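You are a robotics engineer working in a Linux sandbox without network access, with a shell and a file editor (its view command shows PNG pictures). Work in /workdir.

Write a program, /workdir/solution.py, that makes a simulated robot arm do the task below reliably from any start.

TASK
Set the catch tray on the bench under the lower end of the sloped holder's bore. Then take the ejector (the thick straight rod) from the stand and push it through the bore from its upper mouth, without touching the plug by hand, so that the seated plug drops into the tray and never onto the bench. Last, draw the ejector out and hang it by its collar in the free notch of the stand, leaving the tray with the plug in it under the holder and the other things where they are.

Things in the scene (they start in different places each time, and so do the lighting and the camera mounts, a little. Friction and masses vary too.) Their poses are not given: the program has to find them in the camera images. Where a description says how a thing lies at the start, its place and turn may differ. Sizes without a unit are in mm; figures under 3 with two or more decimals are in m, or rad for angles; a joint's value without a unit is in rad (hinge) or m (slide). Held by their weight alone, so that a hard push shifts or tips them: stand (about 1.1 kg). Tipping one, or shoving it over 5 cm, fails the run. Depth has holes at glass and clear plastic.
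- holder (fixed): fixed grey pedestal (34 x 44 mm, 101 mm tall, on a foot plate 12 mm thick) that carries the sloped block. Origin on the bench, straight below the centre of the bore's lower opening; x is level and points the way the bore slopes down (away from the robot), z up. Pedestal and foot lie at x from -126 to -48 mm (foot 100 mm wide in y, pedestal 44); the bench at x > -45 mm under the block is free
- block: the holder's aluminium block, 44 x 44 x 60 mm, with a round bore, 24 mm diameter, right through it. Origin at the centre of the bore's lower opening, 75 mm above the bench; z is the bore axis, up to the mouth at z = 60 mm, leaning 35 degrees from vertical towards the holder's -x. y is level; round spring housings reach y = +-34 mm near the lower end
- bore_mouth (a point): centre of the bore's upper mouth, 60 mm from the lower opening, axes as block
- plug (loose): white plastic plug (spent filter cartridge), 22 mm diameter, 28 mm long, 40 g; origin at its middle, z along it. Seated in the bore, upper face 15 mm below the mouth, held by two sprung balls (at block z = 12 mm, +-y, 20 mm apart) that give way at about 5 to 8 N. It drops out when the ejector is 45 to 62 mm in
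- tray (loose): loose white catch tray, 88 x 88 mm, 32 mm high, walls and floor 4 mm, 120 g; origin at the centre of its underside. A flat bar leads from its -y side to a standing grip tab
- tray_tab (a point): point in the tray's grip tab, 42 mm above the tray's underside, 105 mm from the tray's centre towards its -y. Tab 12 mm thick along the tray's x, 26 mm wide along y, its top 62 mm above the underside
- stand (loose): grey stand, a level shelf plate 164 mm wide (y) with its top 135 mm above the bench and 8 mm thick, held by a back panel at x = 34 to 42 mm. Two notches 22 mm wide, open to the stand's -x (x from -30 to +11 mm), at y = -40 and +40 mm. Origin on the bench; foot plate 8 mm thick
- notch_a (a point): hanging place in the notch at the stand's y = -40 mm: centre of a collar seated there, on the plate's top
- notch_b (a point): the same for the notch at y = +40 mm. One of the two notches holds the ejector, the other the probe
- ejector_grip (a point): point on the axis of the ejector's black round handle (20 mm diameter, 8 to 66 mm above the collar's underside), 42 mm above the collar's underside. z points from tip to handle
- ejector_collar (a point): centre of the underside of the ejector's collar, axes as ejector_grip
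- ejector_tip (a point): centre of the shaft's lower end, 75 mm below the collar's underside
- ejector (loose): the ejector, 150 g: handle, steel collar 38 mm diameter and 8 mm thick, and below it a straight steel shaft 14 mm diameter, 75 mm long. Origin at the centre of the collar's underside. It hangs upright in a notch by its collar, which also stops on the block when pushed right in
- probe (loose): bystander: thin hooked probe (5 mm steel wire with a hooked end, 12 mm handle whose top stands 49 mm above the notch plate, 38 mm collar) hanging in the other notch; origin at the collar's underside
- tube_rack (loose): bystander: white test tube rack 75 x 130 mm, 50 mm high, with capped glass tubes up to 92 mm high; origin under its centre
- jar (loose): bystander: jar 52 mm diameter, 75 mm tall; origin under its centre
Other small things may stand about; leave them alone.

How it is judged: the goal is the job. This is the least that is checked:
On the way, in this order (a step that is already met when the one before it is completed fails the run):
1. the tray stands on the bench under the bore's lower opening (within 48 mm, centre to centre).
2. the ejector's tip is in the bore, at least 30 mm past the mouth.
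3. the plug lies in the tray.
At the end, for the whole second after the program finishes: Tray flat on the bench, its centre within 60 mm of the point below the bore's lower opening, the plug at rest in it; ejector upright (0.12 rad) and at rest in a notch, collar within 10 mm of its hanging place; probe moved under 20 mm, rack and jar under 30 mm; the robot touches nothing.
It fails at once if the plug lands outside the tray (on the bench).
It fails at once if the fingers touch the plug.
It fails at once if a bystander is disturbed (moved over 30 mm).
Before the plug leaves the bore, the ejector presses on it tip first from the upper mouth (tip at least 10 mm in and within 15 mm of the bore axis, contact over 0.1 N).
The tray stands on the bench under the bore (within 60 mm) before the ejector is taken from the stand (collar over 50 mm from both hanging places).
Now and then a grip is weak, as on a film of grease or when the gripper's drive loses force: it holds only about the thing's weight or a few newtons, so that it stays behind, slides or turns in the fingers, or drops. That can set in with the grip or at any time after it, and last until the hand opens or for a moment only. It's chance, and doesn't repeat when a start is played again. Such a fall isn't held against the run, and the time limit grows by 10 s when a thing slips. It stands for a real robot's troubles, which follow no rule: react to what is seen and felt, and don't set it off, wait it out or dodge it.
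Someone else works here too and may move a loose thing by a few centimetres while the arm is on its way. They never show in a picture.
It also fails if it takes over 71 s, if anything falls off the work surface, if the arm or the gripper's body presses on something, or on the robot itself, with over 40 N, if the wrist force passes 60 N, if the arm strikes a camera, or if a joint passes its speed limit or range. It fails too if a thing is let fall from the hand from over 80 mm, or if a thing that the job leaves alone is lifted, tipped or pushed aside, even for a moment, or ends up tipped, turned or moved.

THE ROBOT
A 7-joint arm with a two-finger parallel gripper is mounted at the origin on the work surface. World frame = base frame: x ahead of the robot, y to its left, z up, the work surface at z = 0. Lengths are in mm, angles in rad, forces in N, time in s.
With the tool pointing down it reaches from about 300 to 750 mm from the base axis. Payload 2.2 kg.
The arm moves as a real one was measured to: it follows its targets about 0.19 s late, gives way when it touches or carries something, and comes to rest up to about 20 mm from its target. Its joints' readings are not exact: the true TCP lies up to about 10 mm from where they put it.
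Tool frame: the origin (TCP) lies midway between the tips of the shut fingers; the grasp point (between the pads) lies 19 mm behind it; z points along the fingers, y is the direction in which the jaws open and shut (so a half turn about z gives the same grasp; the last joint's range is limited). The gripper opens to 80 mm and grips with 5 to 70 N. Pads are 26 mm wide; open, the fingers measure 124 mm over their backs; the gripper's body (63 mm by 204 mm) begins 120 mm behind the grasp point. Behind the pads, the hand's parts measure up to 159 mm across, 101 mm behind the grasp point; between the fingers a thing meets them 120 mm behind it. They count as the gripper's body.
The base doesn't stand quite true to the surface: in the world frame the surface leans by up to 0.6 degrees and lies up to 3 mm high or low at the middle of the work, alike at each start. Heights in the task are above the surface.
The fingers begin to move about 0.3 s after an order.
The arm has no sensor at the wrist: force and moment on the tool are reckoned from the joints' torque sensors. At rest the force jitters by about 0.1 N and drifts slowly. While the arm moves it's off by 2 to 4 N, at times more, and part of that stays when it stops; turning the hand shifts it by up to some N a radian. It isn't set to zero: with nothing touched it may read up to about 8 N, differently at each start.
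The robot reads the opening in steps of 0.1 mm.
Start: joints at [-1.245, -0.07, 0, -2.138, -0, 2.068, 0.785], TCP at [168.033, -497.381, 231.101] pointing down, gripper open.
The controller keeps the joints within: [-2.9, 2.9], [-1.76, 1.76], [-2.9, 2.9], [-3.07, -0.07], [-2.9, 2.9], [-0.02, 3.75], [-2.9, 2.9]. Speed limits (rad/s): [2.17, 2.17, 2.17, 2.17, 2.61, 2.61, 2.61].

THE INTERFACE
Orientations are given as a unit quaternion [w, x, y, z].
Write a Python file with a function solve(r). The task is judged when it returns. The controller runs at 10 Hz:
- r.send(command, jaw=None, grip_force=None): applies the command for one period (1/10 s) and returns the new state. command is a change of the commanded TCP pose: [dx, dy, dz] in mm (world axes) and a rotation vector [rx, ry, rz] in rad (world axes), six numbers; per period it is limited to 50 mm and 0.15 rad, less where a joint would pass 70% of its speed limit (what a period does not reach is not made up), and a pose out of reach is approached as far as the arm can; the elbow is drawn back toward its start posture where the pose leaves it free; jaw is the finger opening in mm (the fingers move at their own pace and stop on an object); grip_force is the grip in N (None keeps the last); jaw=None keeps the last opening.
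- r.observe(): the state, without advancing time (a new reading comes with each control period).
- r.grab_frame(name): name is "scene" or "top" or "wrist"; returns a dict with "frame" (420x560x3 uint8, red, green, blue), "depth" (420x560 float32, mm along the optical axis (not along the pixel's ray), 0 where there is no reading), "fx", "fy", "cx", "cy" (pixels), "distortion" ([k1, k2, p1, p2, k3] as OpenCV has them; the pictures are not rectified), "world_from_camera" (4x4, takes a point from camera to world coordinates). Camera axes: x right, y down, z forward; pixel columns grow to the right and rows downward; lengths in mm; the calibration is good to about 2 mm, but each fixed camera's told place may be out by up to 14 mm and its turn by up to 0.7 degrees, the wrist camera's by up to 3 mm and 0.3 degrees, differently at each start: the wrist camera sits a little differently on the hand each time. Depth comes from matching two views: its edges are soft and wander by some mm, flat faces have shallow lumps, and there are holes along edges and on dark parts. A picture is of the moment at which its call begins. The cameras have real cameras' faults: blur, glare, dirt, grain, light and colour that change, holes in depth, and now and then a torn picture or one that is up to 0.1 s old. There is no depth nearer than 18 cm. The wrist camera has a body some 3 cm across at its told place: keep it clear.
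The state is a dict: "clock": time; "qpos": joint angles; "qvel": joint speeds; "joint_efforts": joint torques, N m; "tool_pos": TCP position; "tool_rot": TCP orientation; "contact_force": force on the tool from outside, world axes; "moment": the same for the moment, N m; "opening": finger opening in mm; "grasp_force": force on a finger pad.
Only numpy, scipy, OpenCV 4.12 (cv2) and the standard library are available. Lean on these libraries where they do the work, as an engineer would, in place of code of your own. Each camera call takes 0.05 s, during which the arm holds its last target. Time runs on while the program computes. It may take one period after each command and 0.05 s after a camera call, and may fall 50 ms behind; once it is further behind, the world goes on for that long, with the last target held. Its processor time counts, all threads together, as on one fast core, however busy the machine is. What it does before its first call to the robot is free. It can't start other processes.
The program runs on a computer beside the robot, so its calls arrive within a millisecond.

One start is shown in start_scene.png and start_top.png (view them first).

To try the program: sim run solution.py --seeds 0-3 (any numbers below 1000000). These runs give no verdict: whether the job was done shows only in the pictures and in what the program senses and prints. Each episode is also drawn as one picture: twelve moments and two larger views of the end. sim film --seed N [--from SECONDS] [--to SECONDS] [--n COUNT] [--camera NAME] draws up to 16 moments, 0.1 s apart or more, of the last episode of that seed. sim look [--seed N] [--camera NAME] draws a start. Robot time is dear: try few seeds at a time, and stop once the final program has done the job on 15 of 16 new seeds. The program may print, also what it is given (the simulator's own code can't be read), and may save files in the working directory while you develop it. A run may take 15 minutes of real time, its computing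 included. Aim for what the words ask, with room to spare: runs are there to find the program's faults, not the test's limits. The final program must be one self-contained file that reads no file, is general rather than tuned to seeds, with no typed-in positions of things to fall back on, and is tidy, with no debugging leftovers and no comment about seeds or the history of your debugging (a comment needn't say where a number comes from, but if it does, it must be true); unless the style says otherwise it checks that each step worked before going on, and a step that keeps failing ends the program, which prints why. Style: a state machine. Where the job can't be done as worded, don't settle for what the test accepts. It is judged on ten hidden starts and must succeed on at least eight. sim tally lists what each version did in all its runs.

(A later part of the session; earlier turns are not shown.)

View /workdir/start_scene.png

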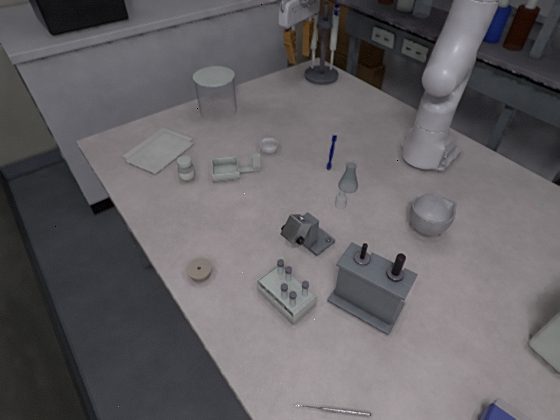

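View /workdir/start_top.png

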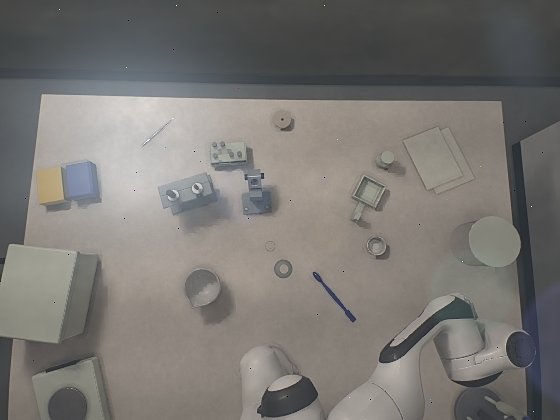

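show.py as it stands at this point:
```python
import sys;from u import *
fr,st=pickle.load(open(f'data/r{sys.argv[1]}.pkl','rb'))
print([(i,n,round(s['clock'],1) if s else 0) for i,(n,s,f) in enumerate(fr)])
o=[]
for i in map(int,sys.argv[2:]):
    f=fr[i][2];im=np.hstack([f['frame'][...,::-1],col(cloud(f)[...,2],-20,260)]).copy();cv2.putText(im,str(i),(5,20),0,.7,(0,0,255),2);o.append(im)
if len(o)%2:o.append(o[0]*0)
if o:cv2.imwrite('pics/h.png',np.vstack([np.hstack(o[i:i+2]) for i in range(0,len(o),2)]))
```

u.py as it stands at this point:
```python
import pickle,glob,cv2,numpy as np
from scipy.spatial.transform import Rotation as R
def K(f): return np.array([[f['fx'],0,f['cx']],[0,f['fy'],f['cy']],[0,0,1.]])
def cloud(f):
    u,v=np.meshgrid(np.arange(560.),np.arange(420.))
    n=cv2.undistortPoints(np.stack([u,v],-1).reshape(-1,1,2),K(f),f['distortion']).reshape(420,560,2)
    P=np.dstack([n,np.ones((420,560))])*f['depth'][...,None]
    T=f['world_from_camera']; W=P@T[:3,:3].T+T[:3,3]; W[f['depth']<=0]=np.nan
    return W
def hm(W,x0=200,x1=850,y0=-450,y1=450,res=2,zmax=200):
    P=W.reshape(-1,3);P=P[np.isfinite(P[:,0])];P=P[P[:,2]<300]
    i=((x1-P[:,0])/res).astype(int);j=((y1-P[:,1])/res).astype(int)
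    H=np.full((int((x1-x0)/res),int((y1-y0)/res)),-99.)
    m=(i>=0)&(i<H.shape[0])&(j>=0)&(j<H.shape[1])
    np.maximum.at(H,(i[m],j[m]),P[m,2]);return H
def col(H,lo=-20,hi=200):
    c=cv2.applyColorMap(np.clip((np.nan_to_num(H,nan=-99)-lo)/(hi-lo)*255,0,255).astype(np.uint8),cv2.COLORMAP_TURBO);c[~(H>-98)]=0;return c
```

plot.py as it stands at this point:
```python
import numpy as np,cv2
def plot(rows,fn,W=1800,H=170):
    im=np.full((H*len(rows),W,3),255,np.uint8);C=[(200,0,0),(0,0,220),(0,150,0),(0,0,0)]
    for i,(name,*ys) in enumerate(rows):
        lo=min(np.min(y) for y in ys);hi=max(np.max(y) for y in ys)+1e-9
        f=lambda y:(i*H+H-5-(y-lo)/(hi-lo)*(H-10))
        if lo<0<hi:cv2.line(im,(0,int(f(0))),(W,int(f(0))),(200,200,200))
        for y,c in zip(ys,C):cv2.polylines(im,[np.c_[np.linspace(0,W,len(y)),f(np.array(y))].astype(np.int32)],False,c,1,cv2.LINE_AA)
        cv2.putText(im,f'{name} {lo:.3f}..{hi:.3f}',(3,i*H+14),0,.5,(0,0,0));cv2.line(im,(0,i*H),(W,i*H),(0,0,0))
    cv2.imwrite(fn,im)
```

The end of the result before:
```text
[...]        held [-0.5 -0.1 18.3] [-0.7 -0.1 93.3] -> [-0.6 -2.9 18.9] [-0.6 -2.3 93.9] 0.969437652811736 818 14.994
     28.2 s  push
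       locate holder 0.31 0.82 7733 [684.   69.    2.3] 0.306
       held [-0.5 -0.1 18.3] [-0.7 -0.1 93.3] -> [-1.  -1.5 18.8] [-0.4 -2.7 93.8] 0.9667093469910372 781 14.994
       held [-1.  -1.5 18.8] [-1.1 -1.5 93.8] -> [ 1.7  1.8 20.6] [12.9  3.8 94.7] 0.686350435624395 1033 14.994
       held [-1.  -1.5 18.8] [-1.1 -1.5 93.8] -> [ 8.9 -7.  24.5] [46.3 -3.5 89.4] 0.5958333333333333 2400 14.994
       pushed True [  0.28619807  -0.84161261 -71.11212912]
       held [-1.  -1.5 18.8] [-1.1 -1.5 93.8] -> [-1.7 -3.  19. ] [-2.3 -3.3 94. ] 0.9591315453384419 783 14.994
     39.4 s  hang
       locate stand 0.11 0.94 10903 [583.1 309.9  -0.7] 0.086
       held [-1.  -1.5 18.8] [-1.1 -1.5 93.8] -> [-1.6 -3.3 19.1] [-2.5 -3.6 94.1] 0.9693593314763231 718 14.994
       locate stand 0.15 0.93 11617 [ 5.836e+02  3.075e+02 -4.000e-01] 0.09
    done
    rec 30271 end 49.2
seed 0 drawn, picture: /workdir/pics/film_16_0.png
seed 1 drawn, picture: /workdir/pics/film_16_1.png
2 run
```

```bash
cd /workdir; python3 show.py 33108 0;  python3 show.py 33108 8 11 13 16 18 20 21 24 27 28
```

View /workdir/pics/h.png

View /workdir/pics/film_16_1.png

```text
[(0, 'top', 0), (1, 'wrist', 3.5), (2, 'wrist', 6.1), (3, 'wrist', 7.1), (4, 'wrist', 11.2), (5, 'wrist', 13.1), (6, 'wrist', 17.0), (7, 'wrist', 19.6), (8, 'wrist', 20.7), (9, 'wrist', 24.0), (10, 'scene', 24.0), (11, 'wrist', 25.4), (12, 'scene', 25.4), (13, 'wrist', 28.5), (14, 'wrist', 28.6), (15, 'scene', 28.6), (16, 'wrist', 31.0), (17, 'scene', 31.0), (18, 'wrist', 34.3), (19, 'scene', 34.3), (20, 'wrist', 36.3), (21, 'scene', 36.3), (22, 'wrist', 38.9), (23, 'wrist', 39.1), (24, 'scene', 39.1), (25, 'wrist', 45.1), (26, 'scene', 45.1), (27, 'top', 45.1)]
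[(0, 'top', 0), (1, 'wrist', 3.5), (2, 'wrist', 6.1), (3, 'wrist', 7.1), (4, 'wrist', 11.2), (5, 'wrist', 13.1), (6, 'wrist', 17.0), (7, 'wrist', 19.6), (8, 'wrist', 20.7), (9, 'wrist', 24.0), (10, 'scene', 24.0), (11, 'wrist', 25.4), (12, 'scene', 25.4), (13, 'wrist', 28.5), (14, 'wrist', 28.6), (15, 'scene', 28.6), (16, 'wrist', 31.0), (17, 'scene', 31.0), (18, 'wrist', 34.3), (19, 'scene', 34.3), (20, 'wrist', 36.3), (21, 'scene', 36.3), (22, 'wrist', 38.9), (23, 'wrist', 39.1), (24, 'scene', 39.1), (25, 'wrist', 45.1), (26, 'scene', 45.1), (27, 'top', 45.1)]
Traceback (most recent call last):
  File "/workdir/show.py", line 6, in <module>
    f=fr[i][2];im=np.hstack([f['frame'][...,::-1],col(cloud(f)[...,2],-20,260)]).copy();cv2.putText(im,str(i),(5,20),0,.7,(0,0,255),2);o.append(im)
      ~~^^^
IndexError: list index out of range
```

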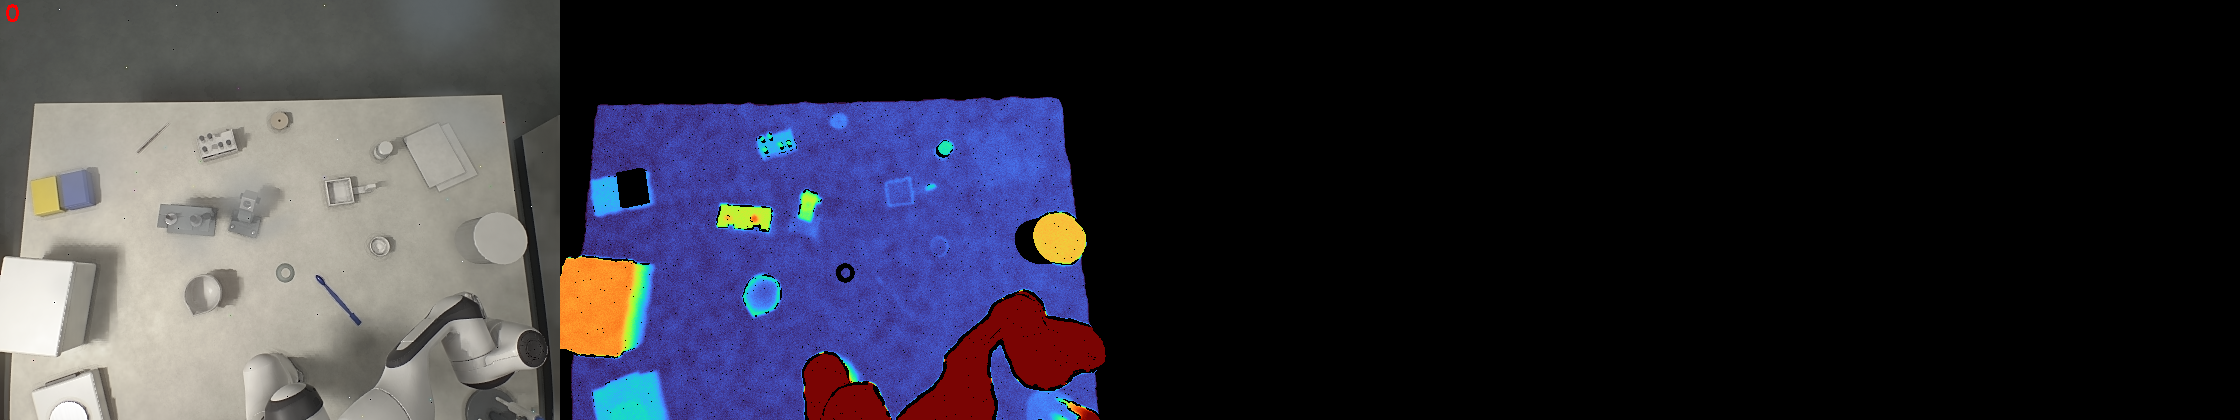

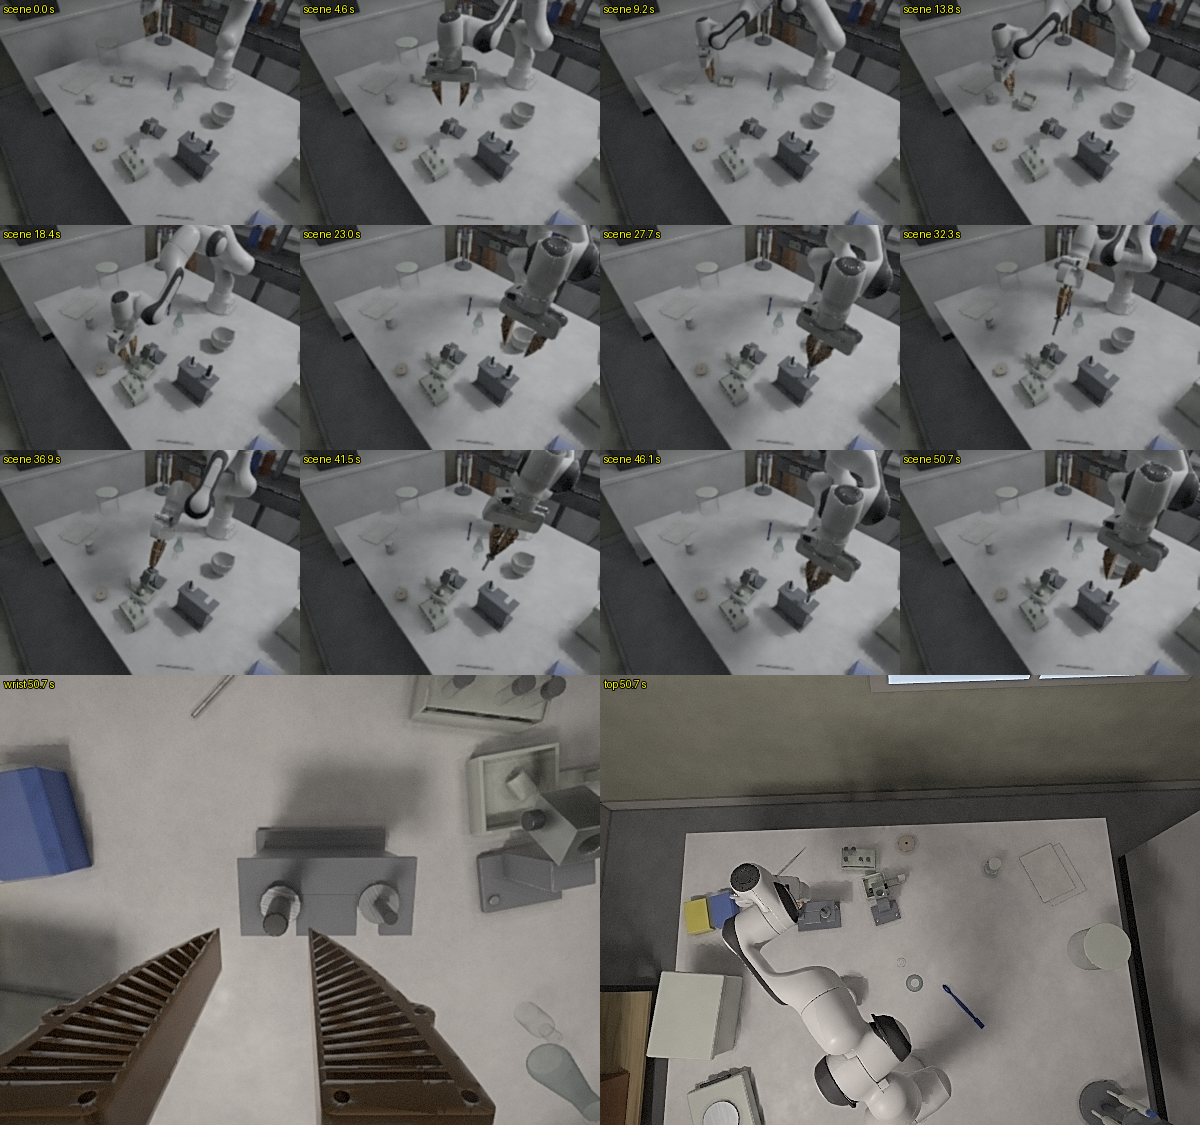

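```bash
cd /workdir; python3 show.py 33108 9 11 13 16 18 20 21 22 >/dev/null; python3 -c "
from u import *
o=[]
for t in ('33108','30271'):
  fr,st=pickle.load(open(f'data/r{t}.pkl','rb'))
  for i in (13,22):
    f=fr[i][2];o.append(cv2.resize(np.vstack([f['frame'][150:290,200:310,::-1],col(np.where(f['depth']>0,f['depth'],-99)[150:290,200:310],180,330)]),None,fx=4,fy=4,interpolation=0))
cv2.imwrite('pics/w.png',np.hstack(o))
from plot import plot
plot([('F'+'xyz'[k],[s['contact_force'][k] for s in st]) for k in range(3)]+[('op',[s['opening'] for s in st]),('g',[s['grasp_force'] for s in st]),('z',[s['tool_pos'][2] for s in st])],'pics/p.png')"
```

View /workdir/pics/h.png

View /workdir/pics/w.png

View /workdir/pics/p.png

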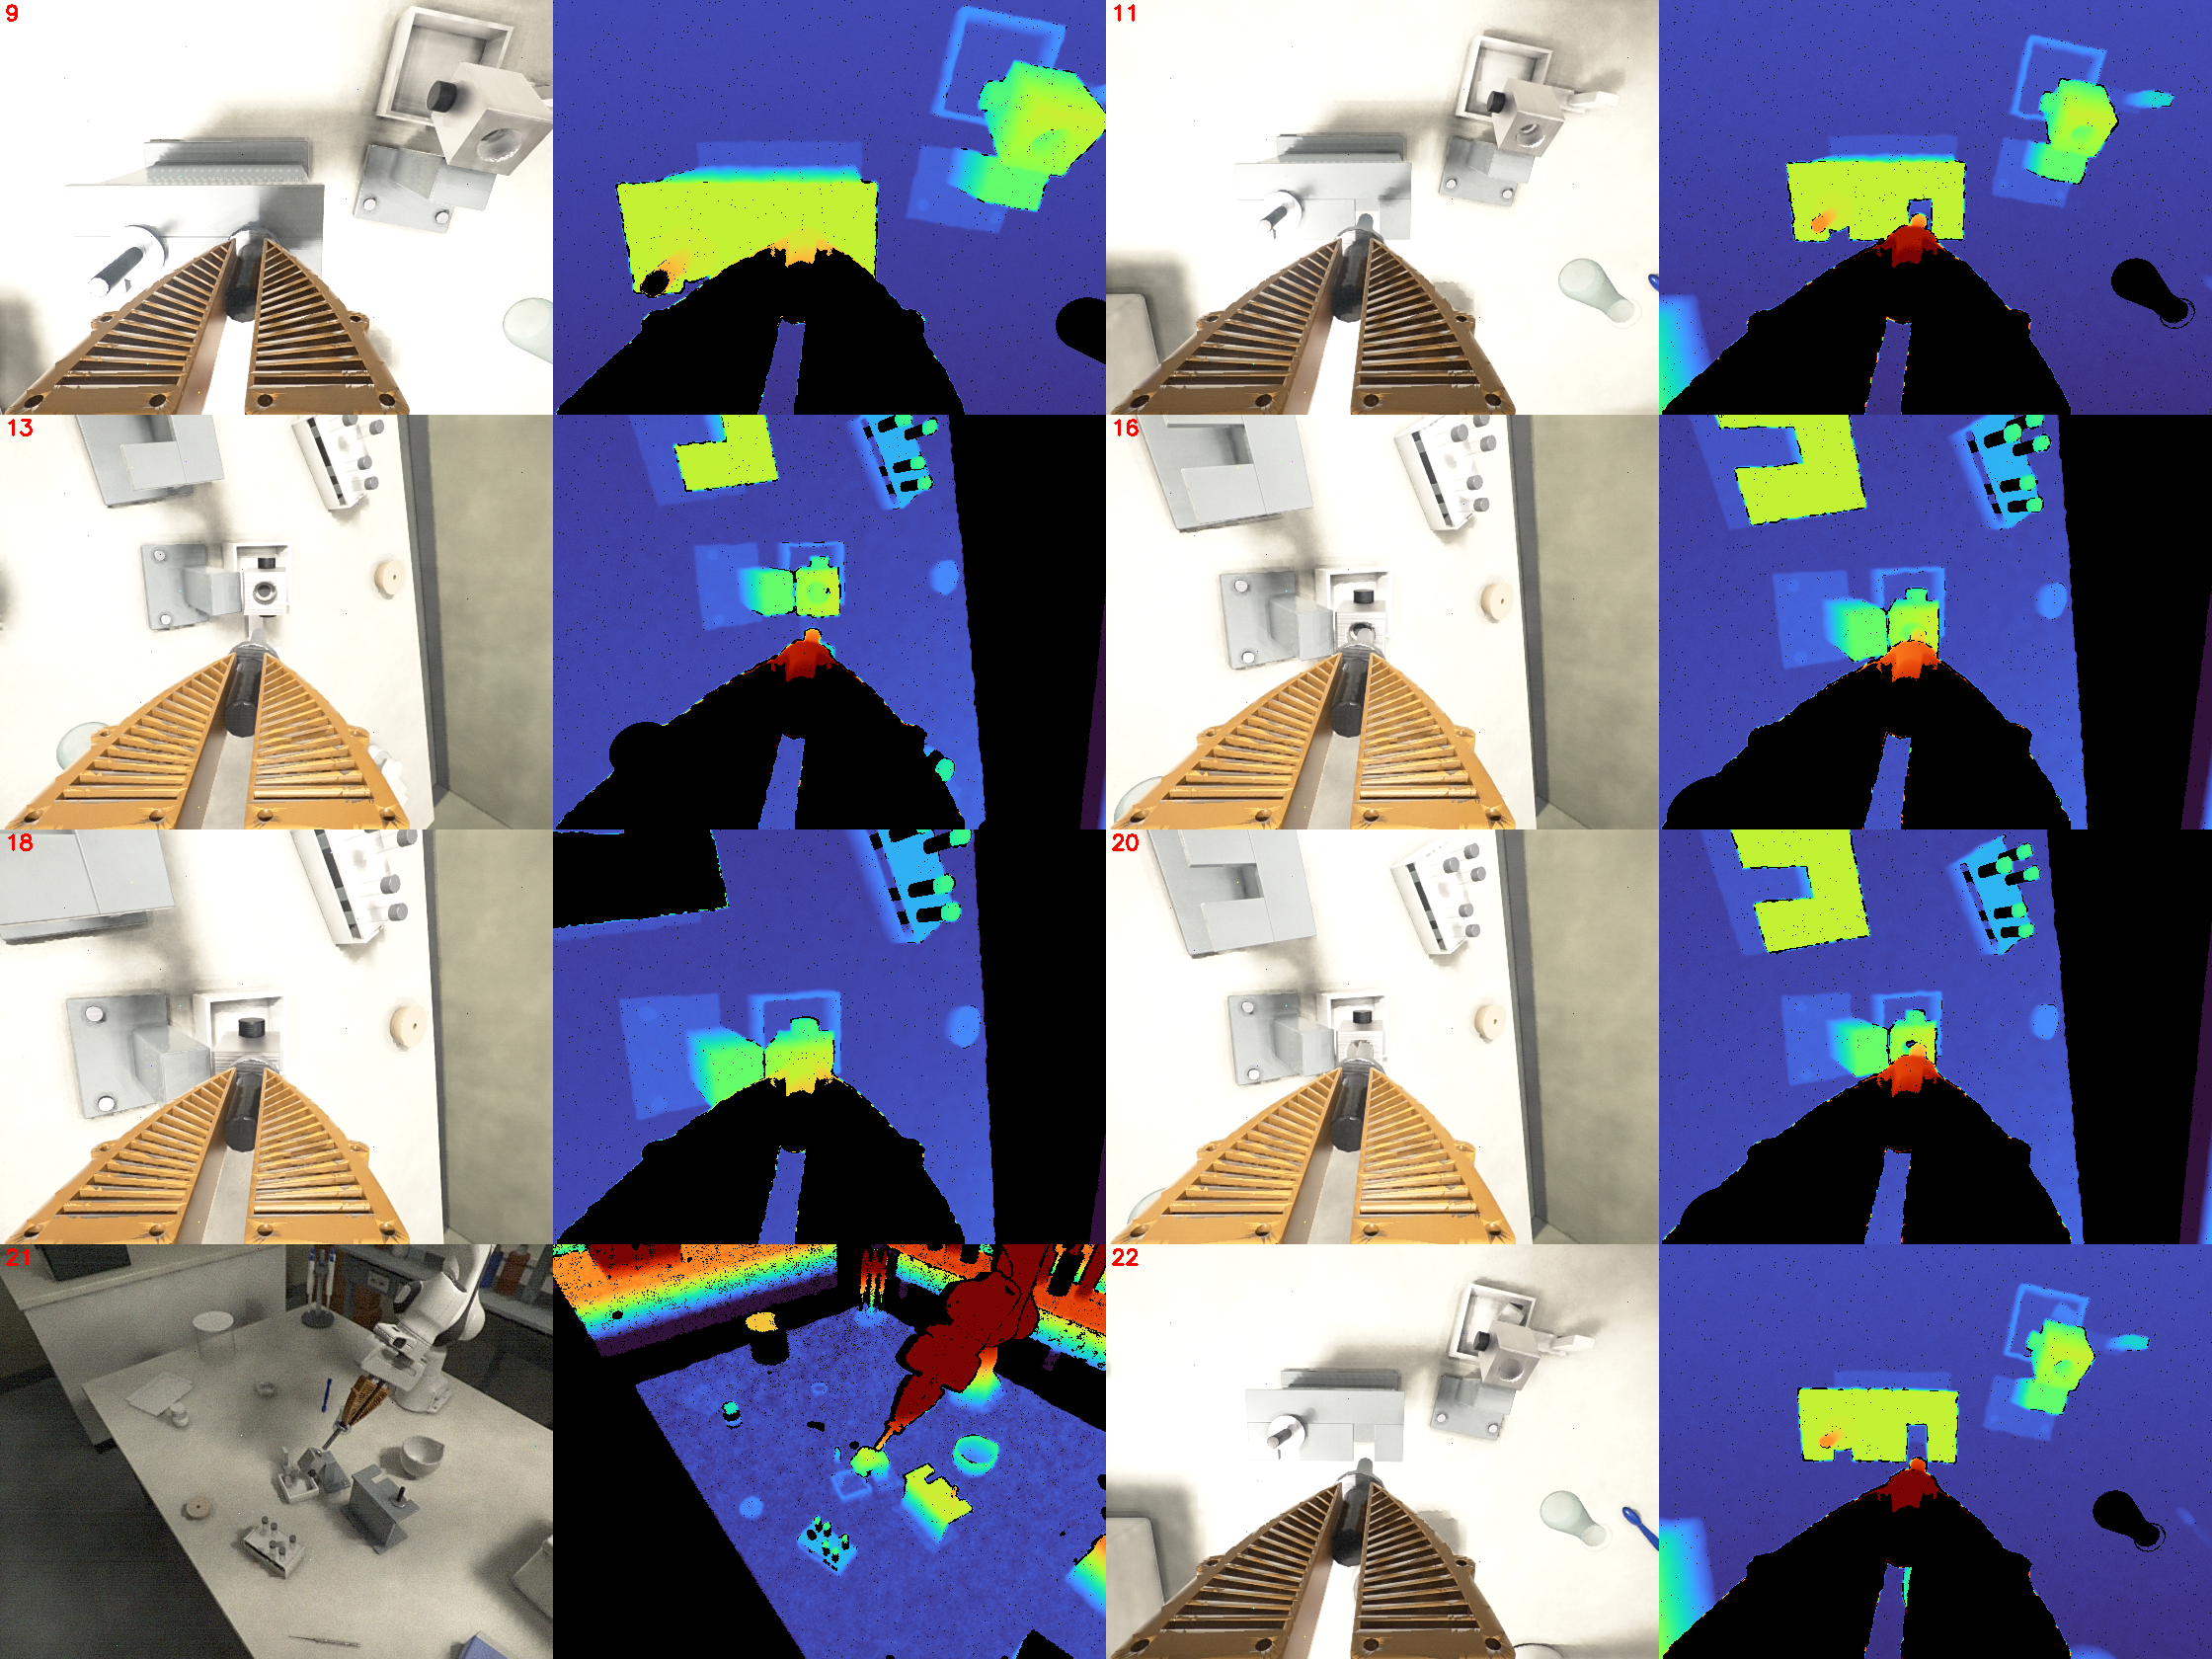

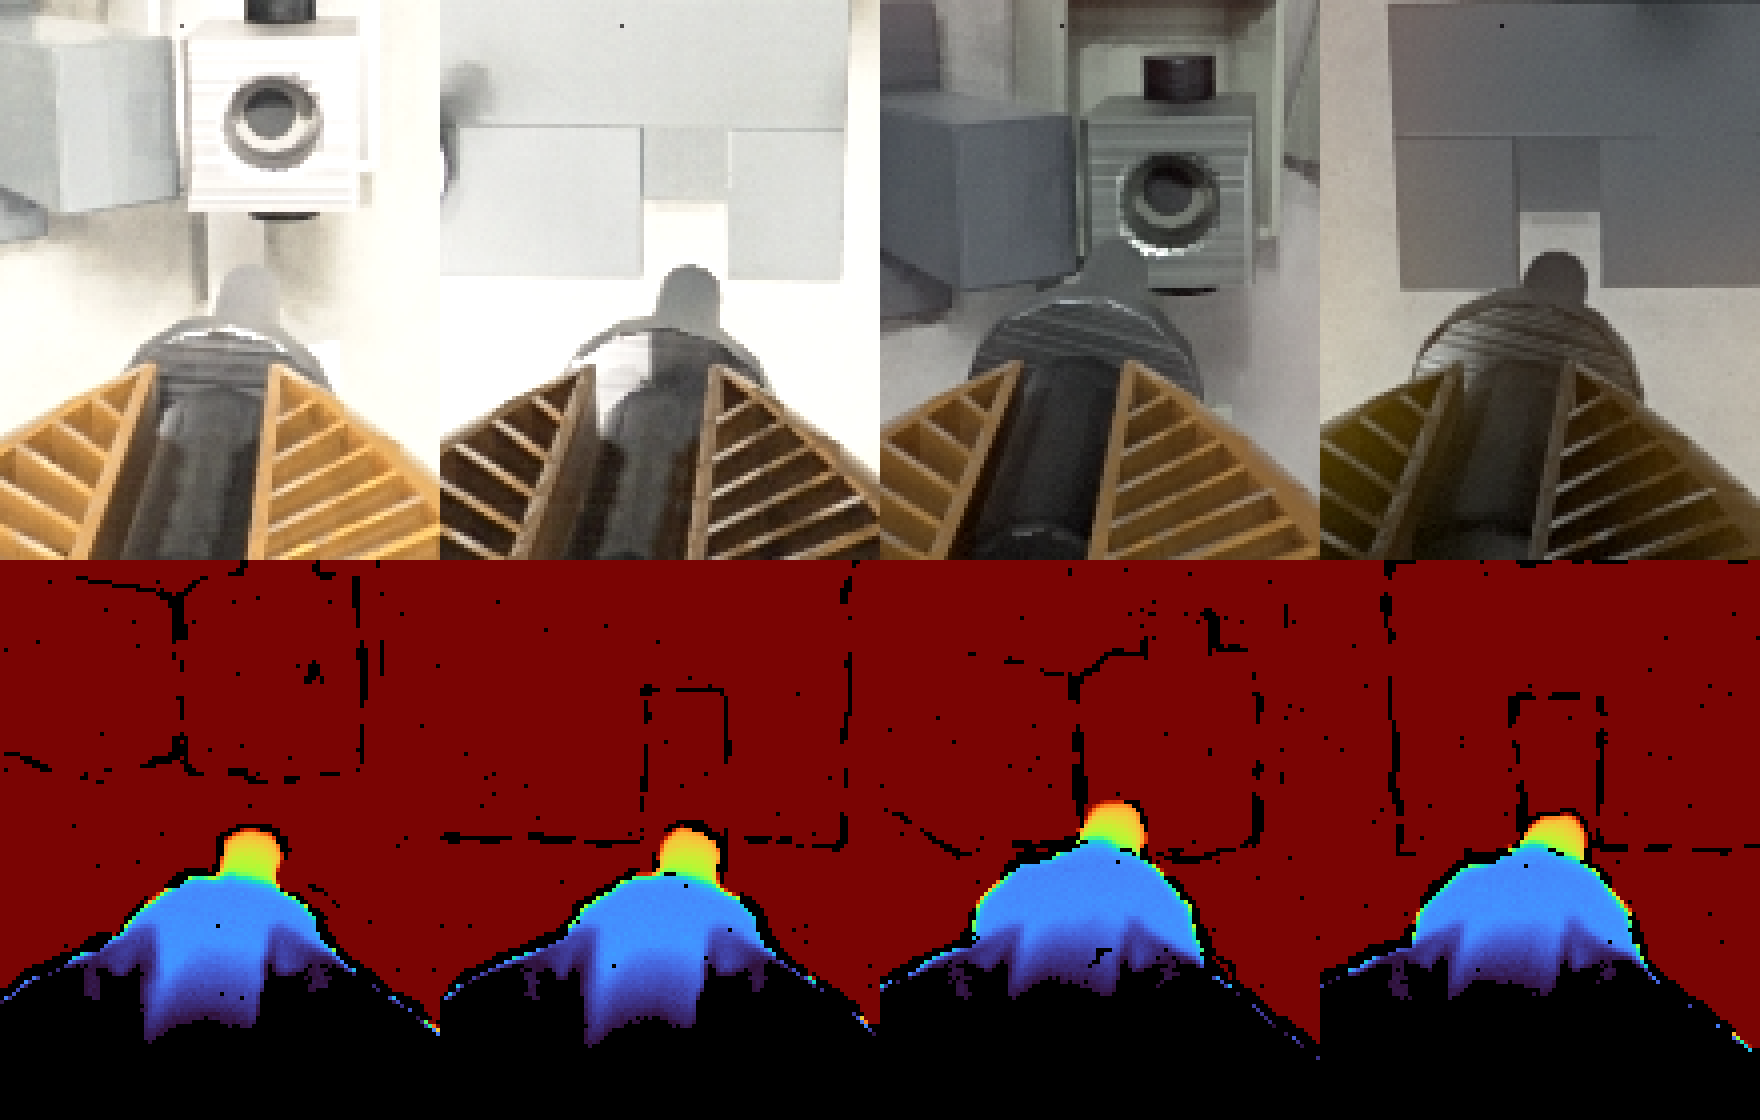

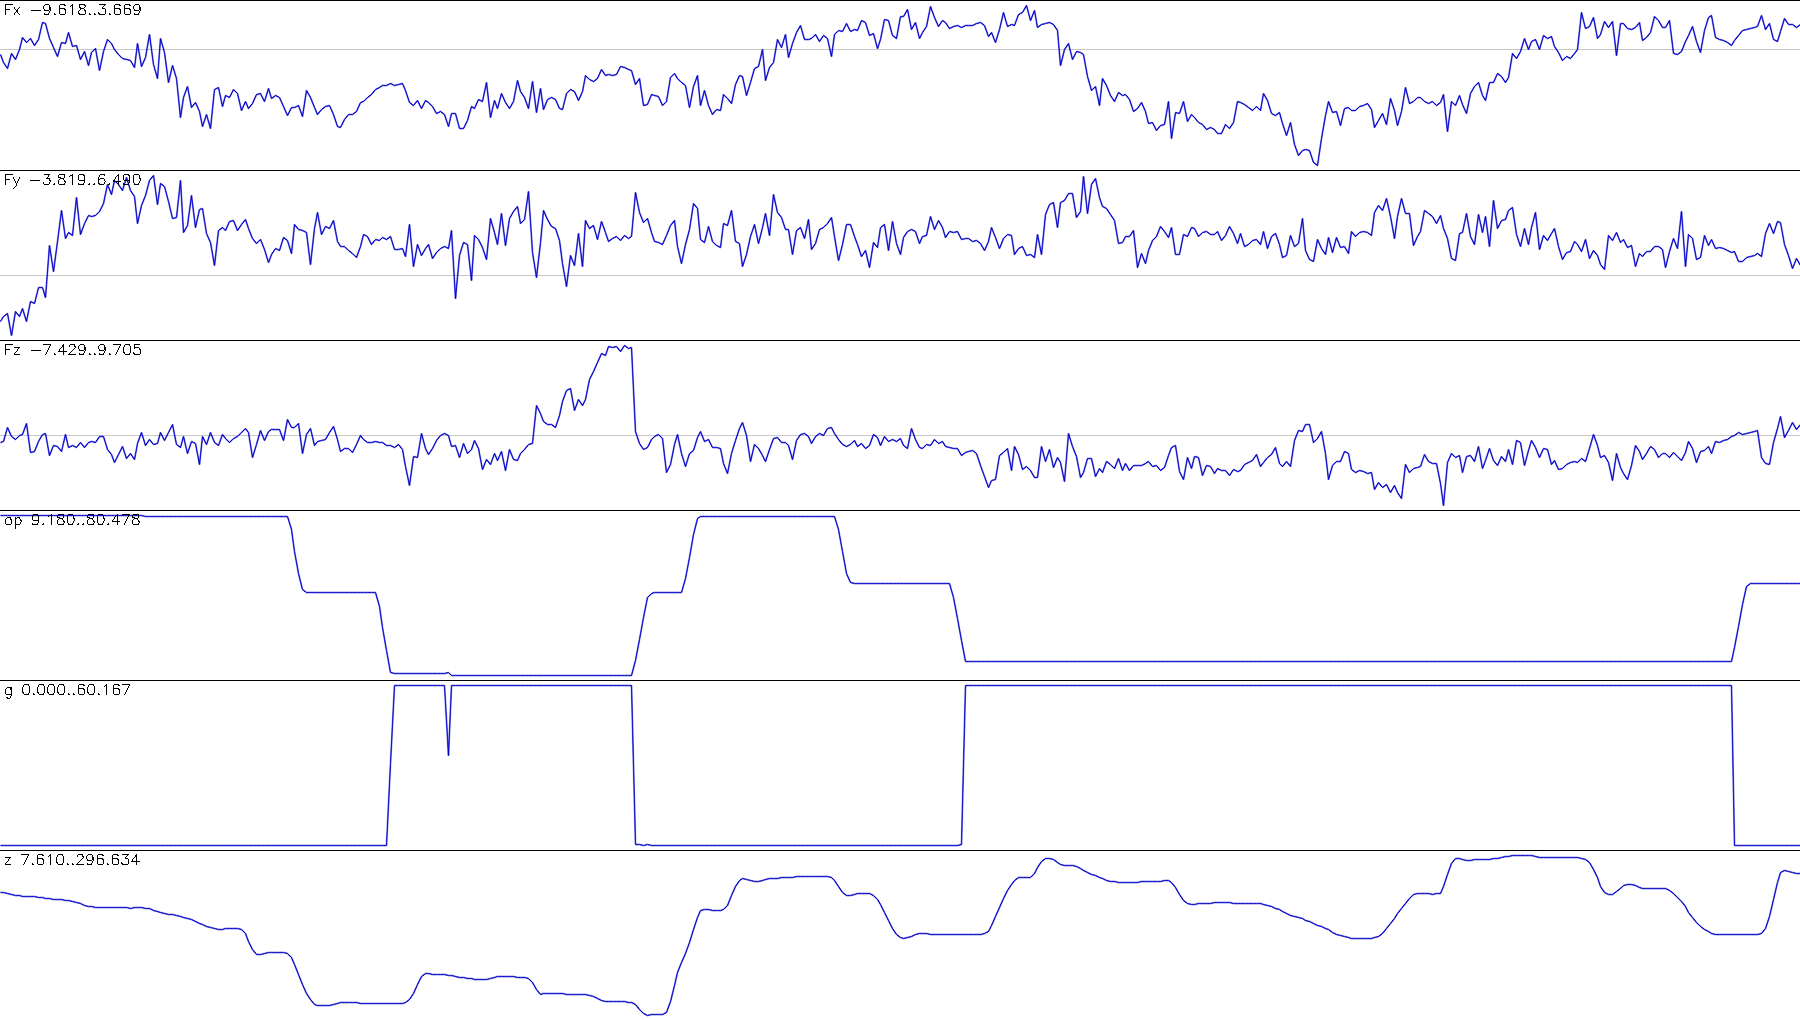

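```bash
cd /workdir; cat > fir.py <<'E'
import pickle,glob,numpy as np
from scipy.optimize import nnls
for L in (pickle.load(open(glob.glob('data/e*.pkl')[0],'rb'))[1],pickle.load(open(glob.glob('data/id*.pkl')[0],'rb'))):
    C=np.diff([c for c,q,s in L],axis=0);M=np.diff([s['tool_pos'] for c,q,s in L],axis=0)
    A=np.stack([C[6-k:len(C)-k].ravel() for k in range(6)],1);w=nnls(A,M[6:].ravel())[0];print(w.round(2),w.sum(),w@np.arange(6)/w.sum())
E
python3 fir.py; sim film --seed 0 --from 32.3 --to 33.8 --n 16 --camera scene
```

```text
[0.   0.1  0.81 0.1  0.   0.  ] 1.007793670077372 2.004647662029441
[0.01 0.2  0.45 0.28 0.06 0.  ] 0.9921804553308216 2.1864696764215377
picture: /workdir/pics/part_0_0.png
```

View /workdir/pics/part_0_0.png

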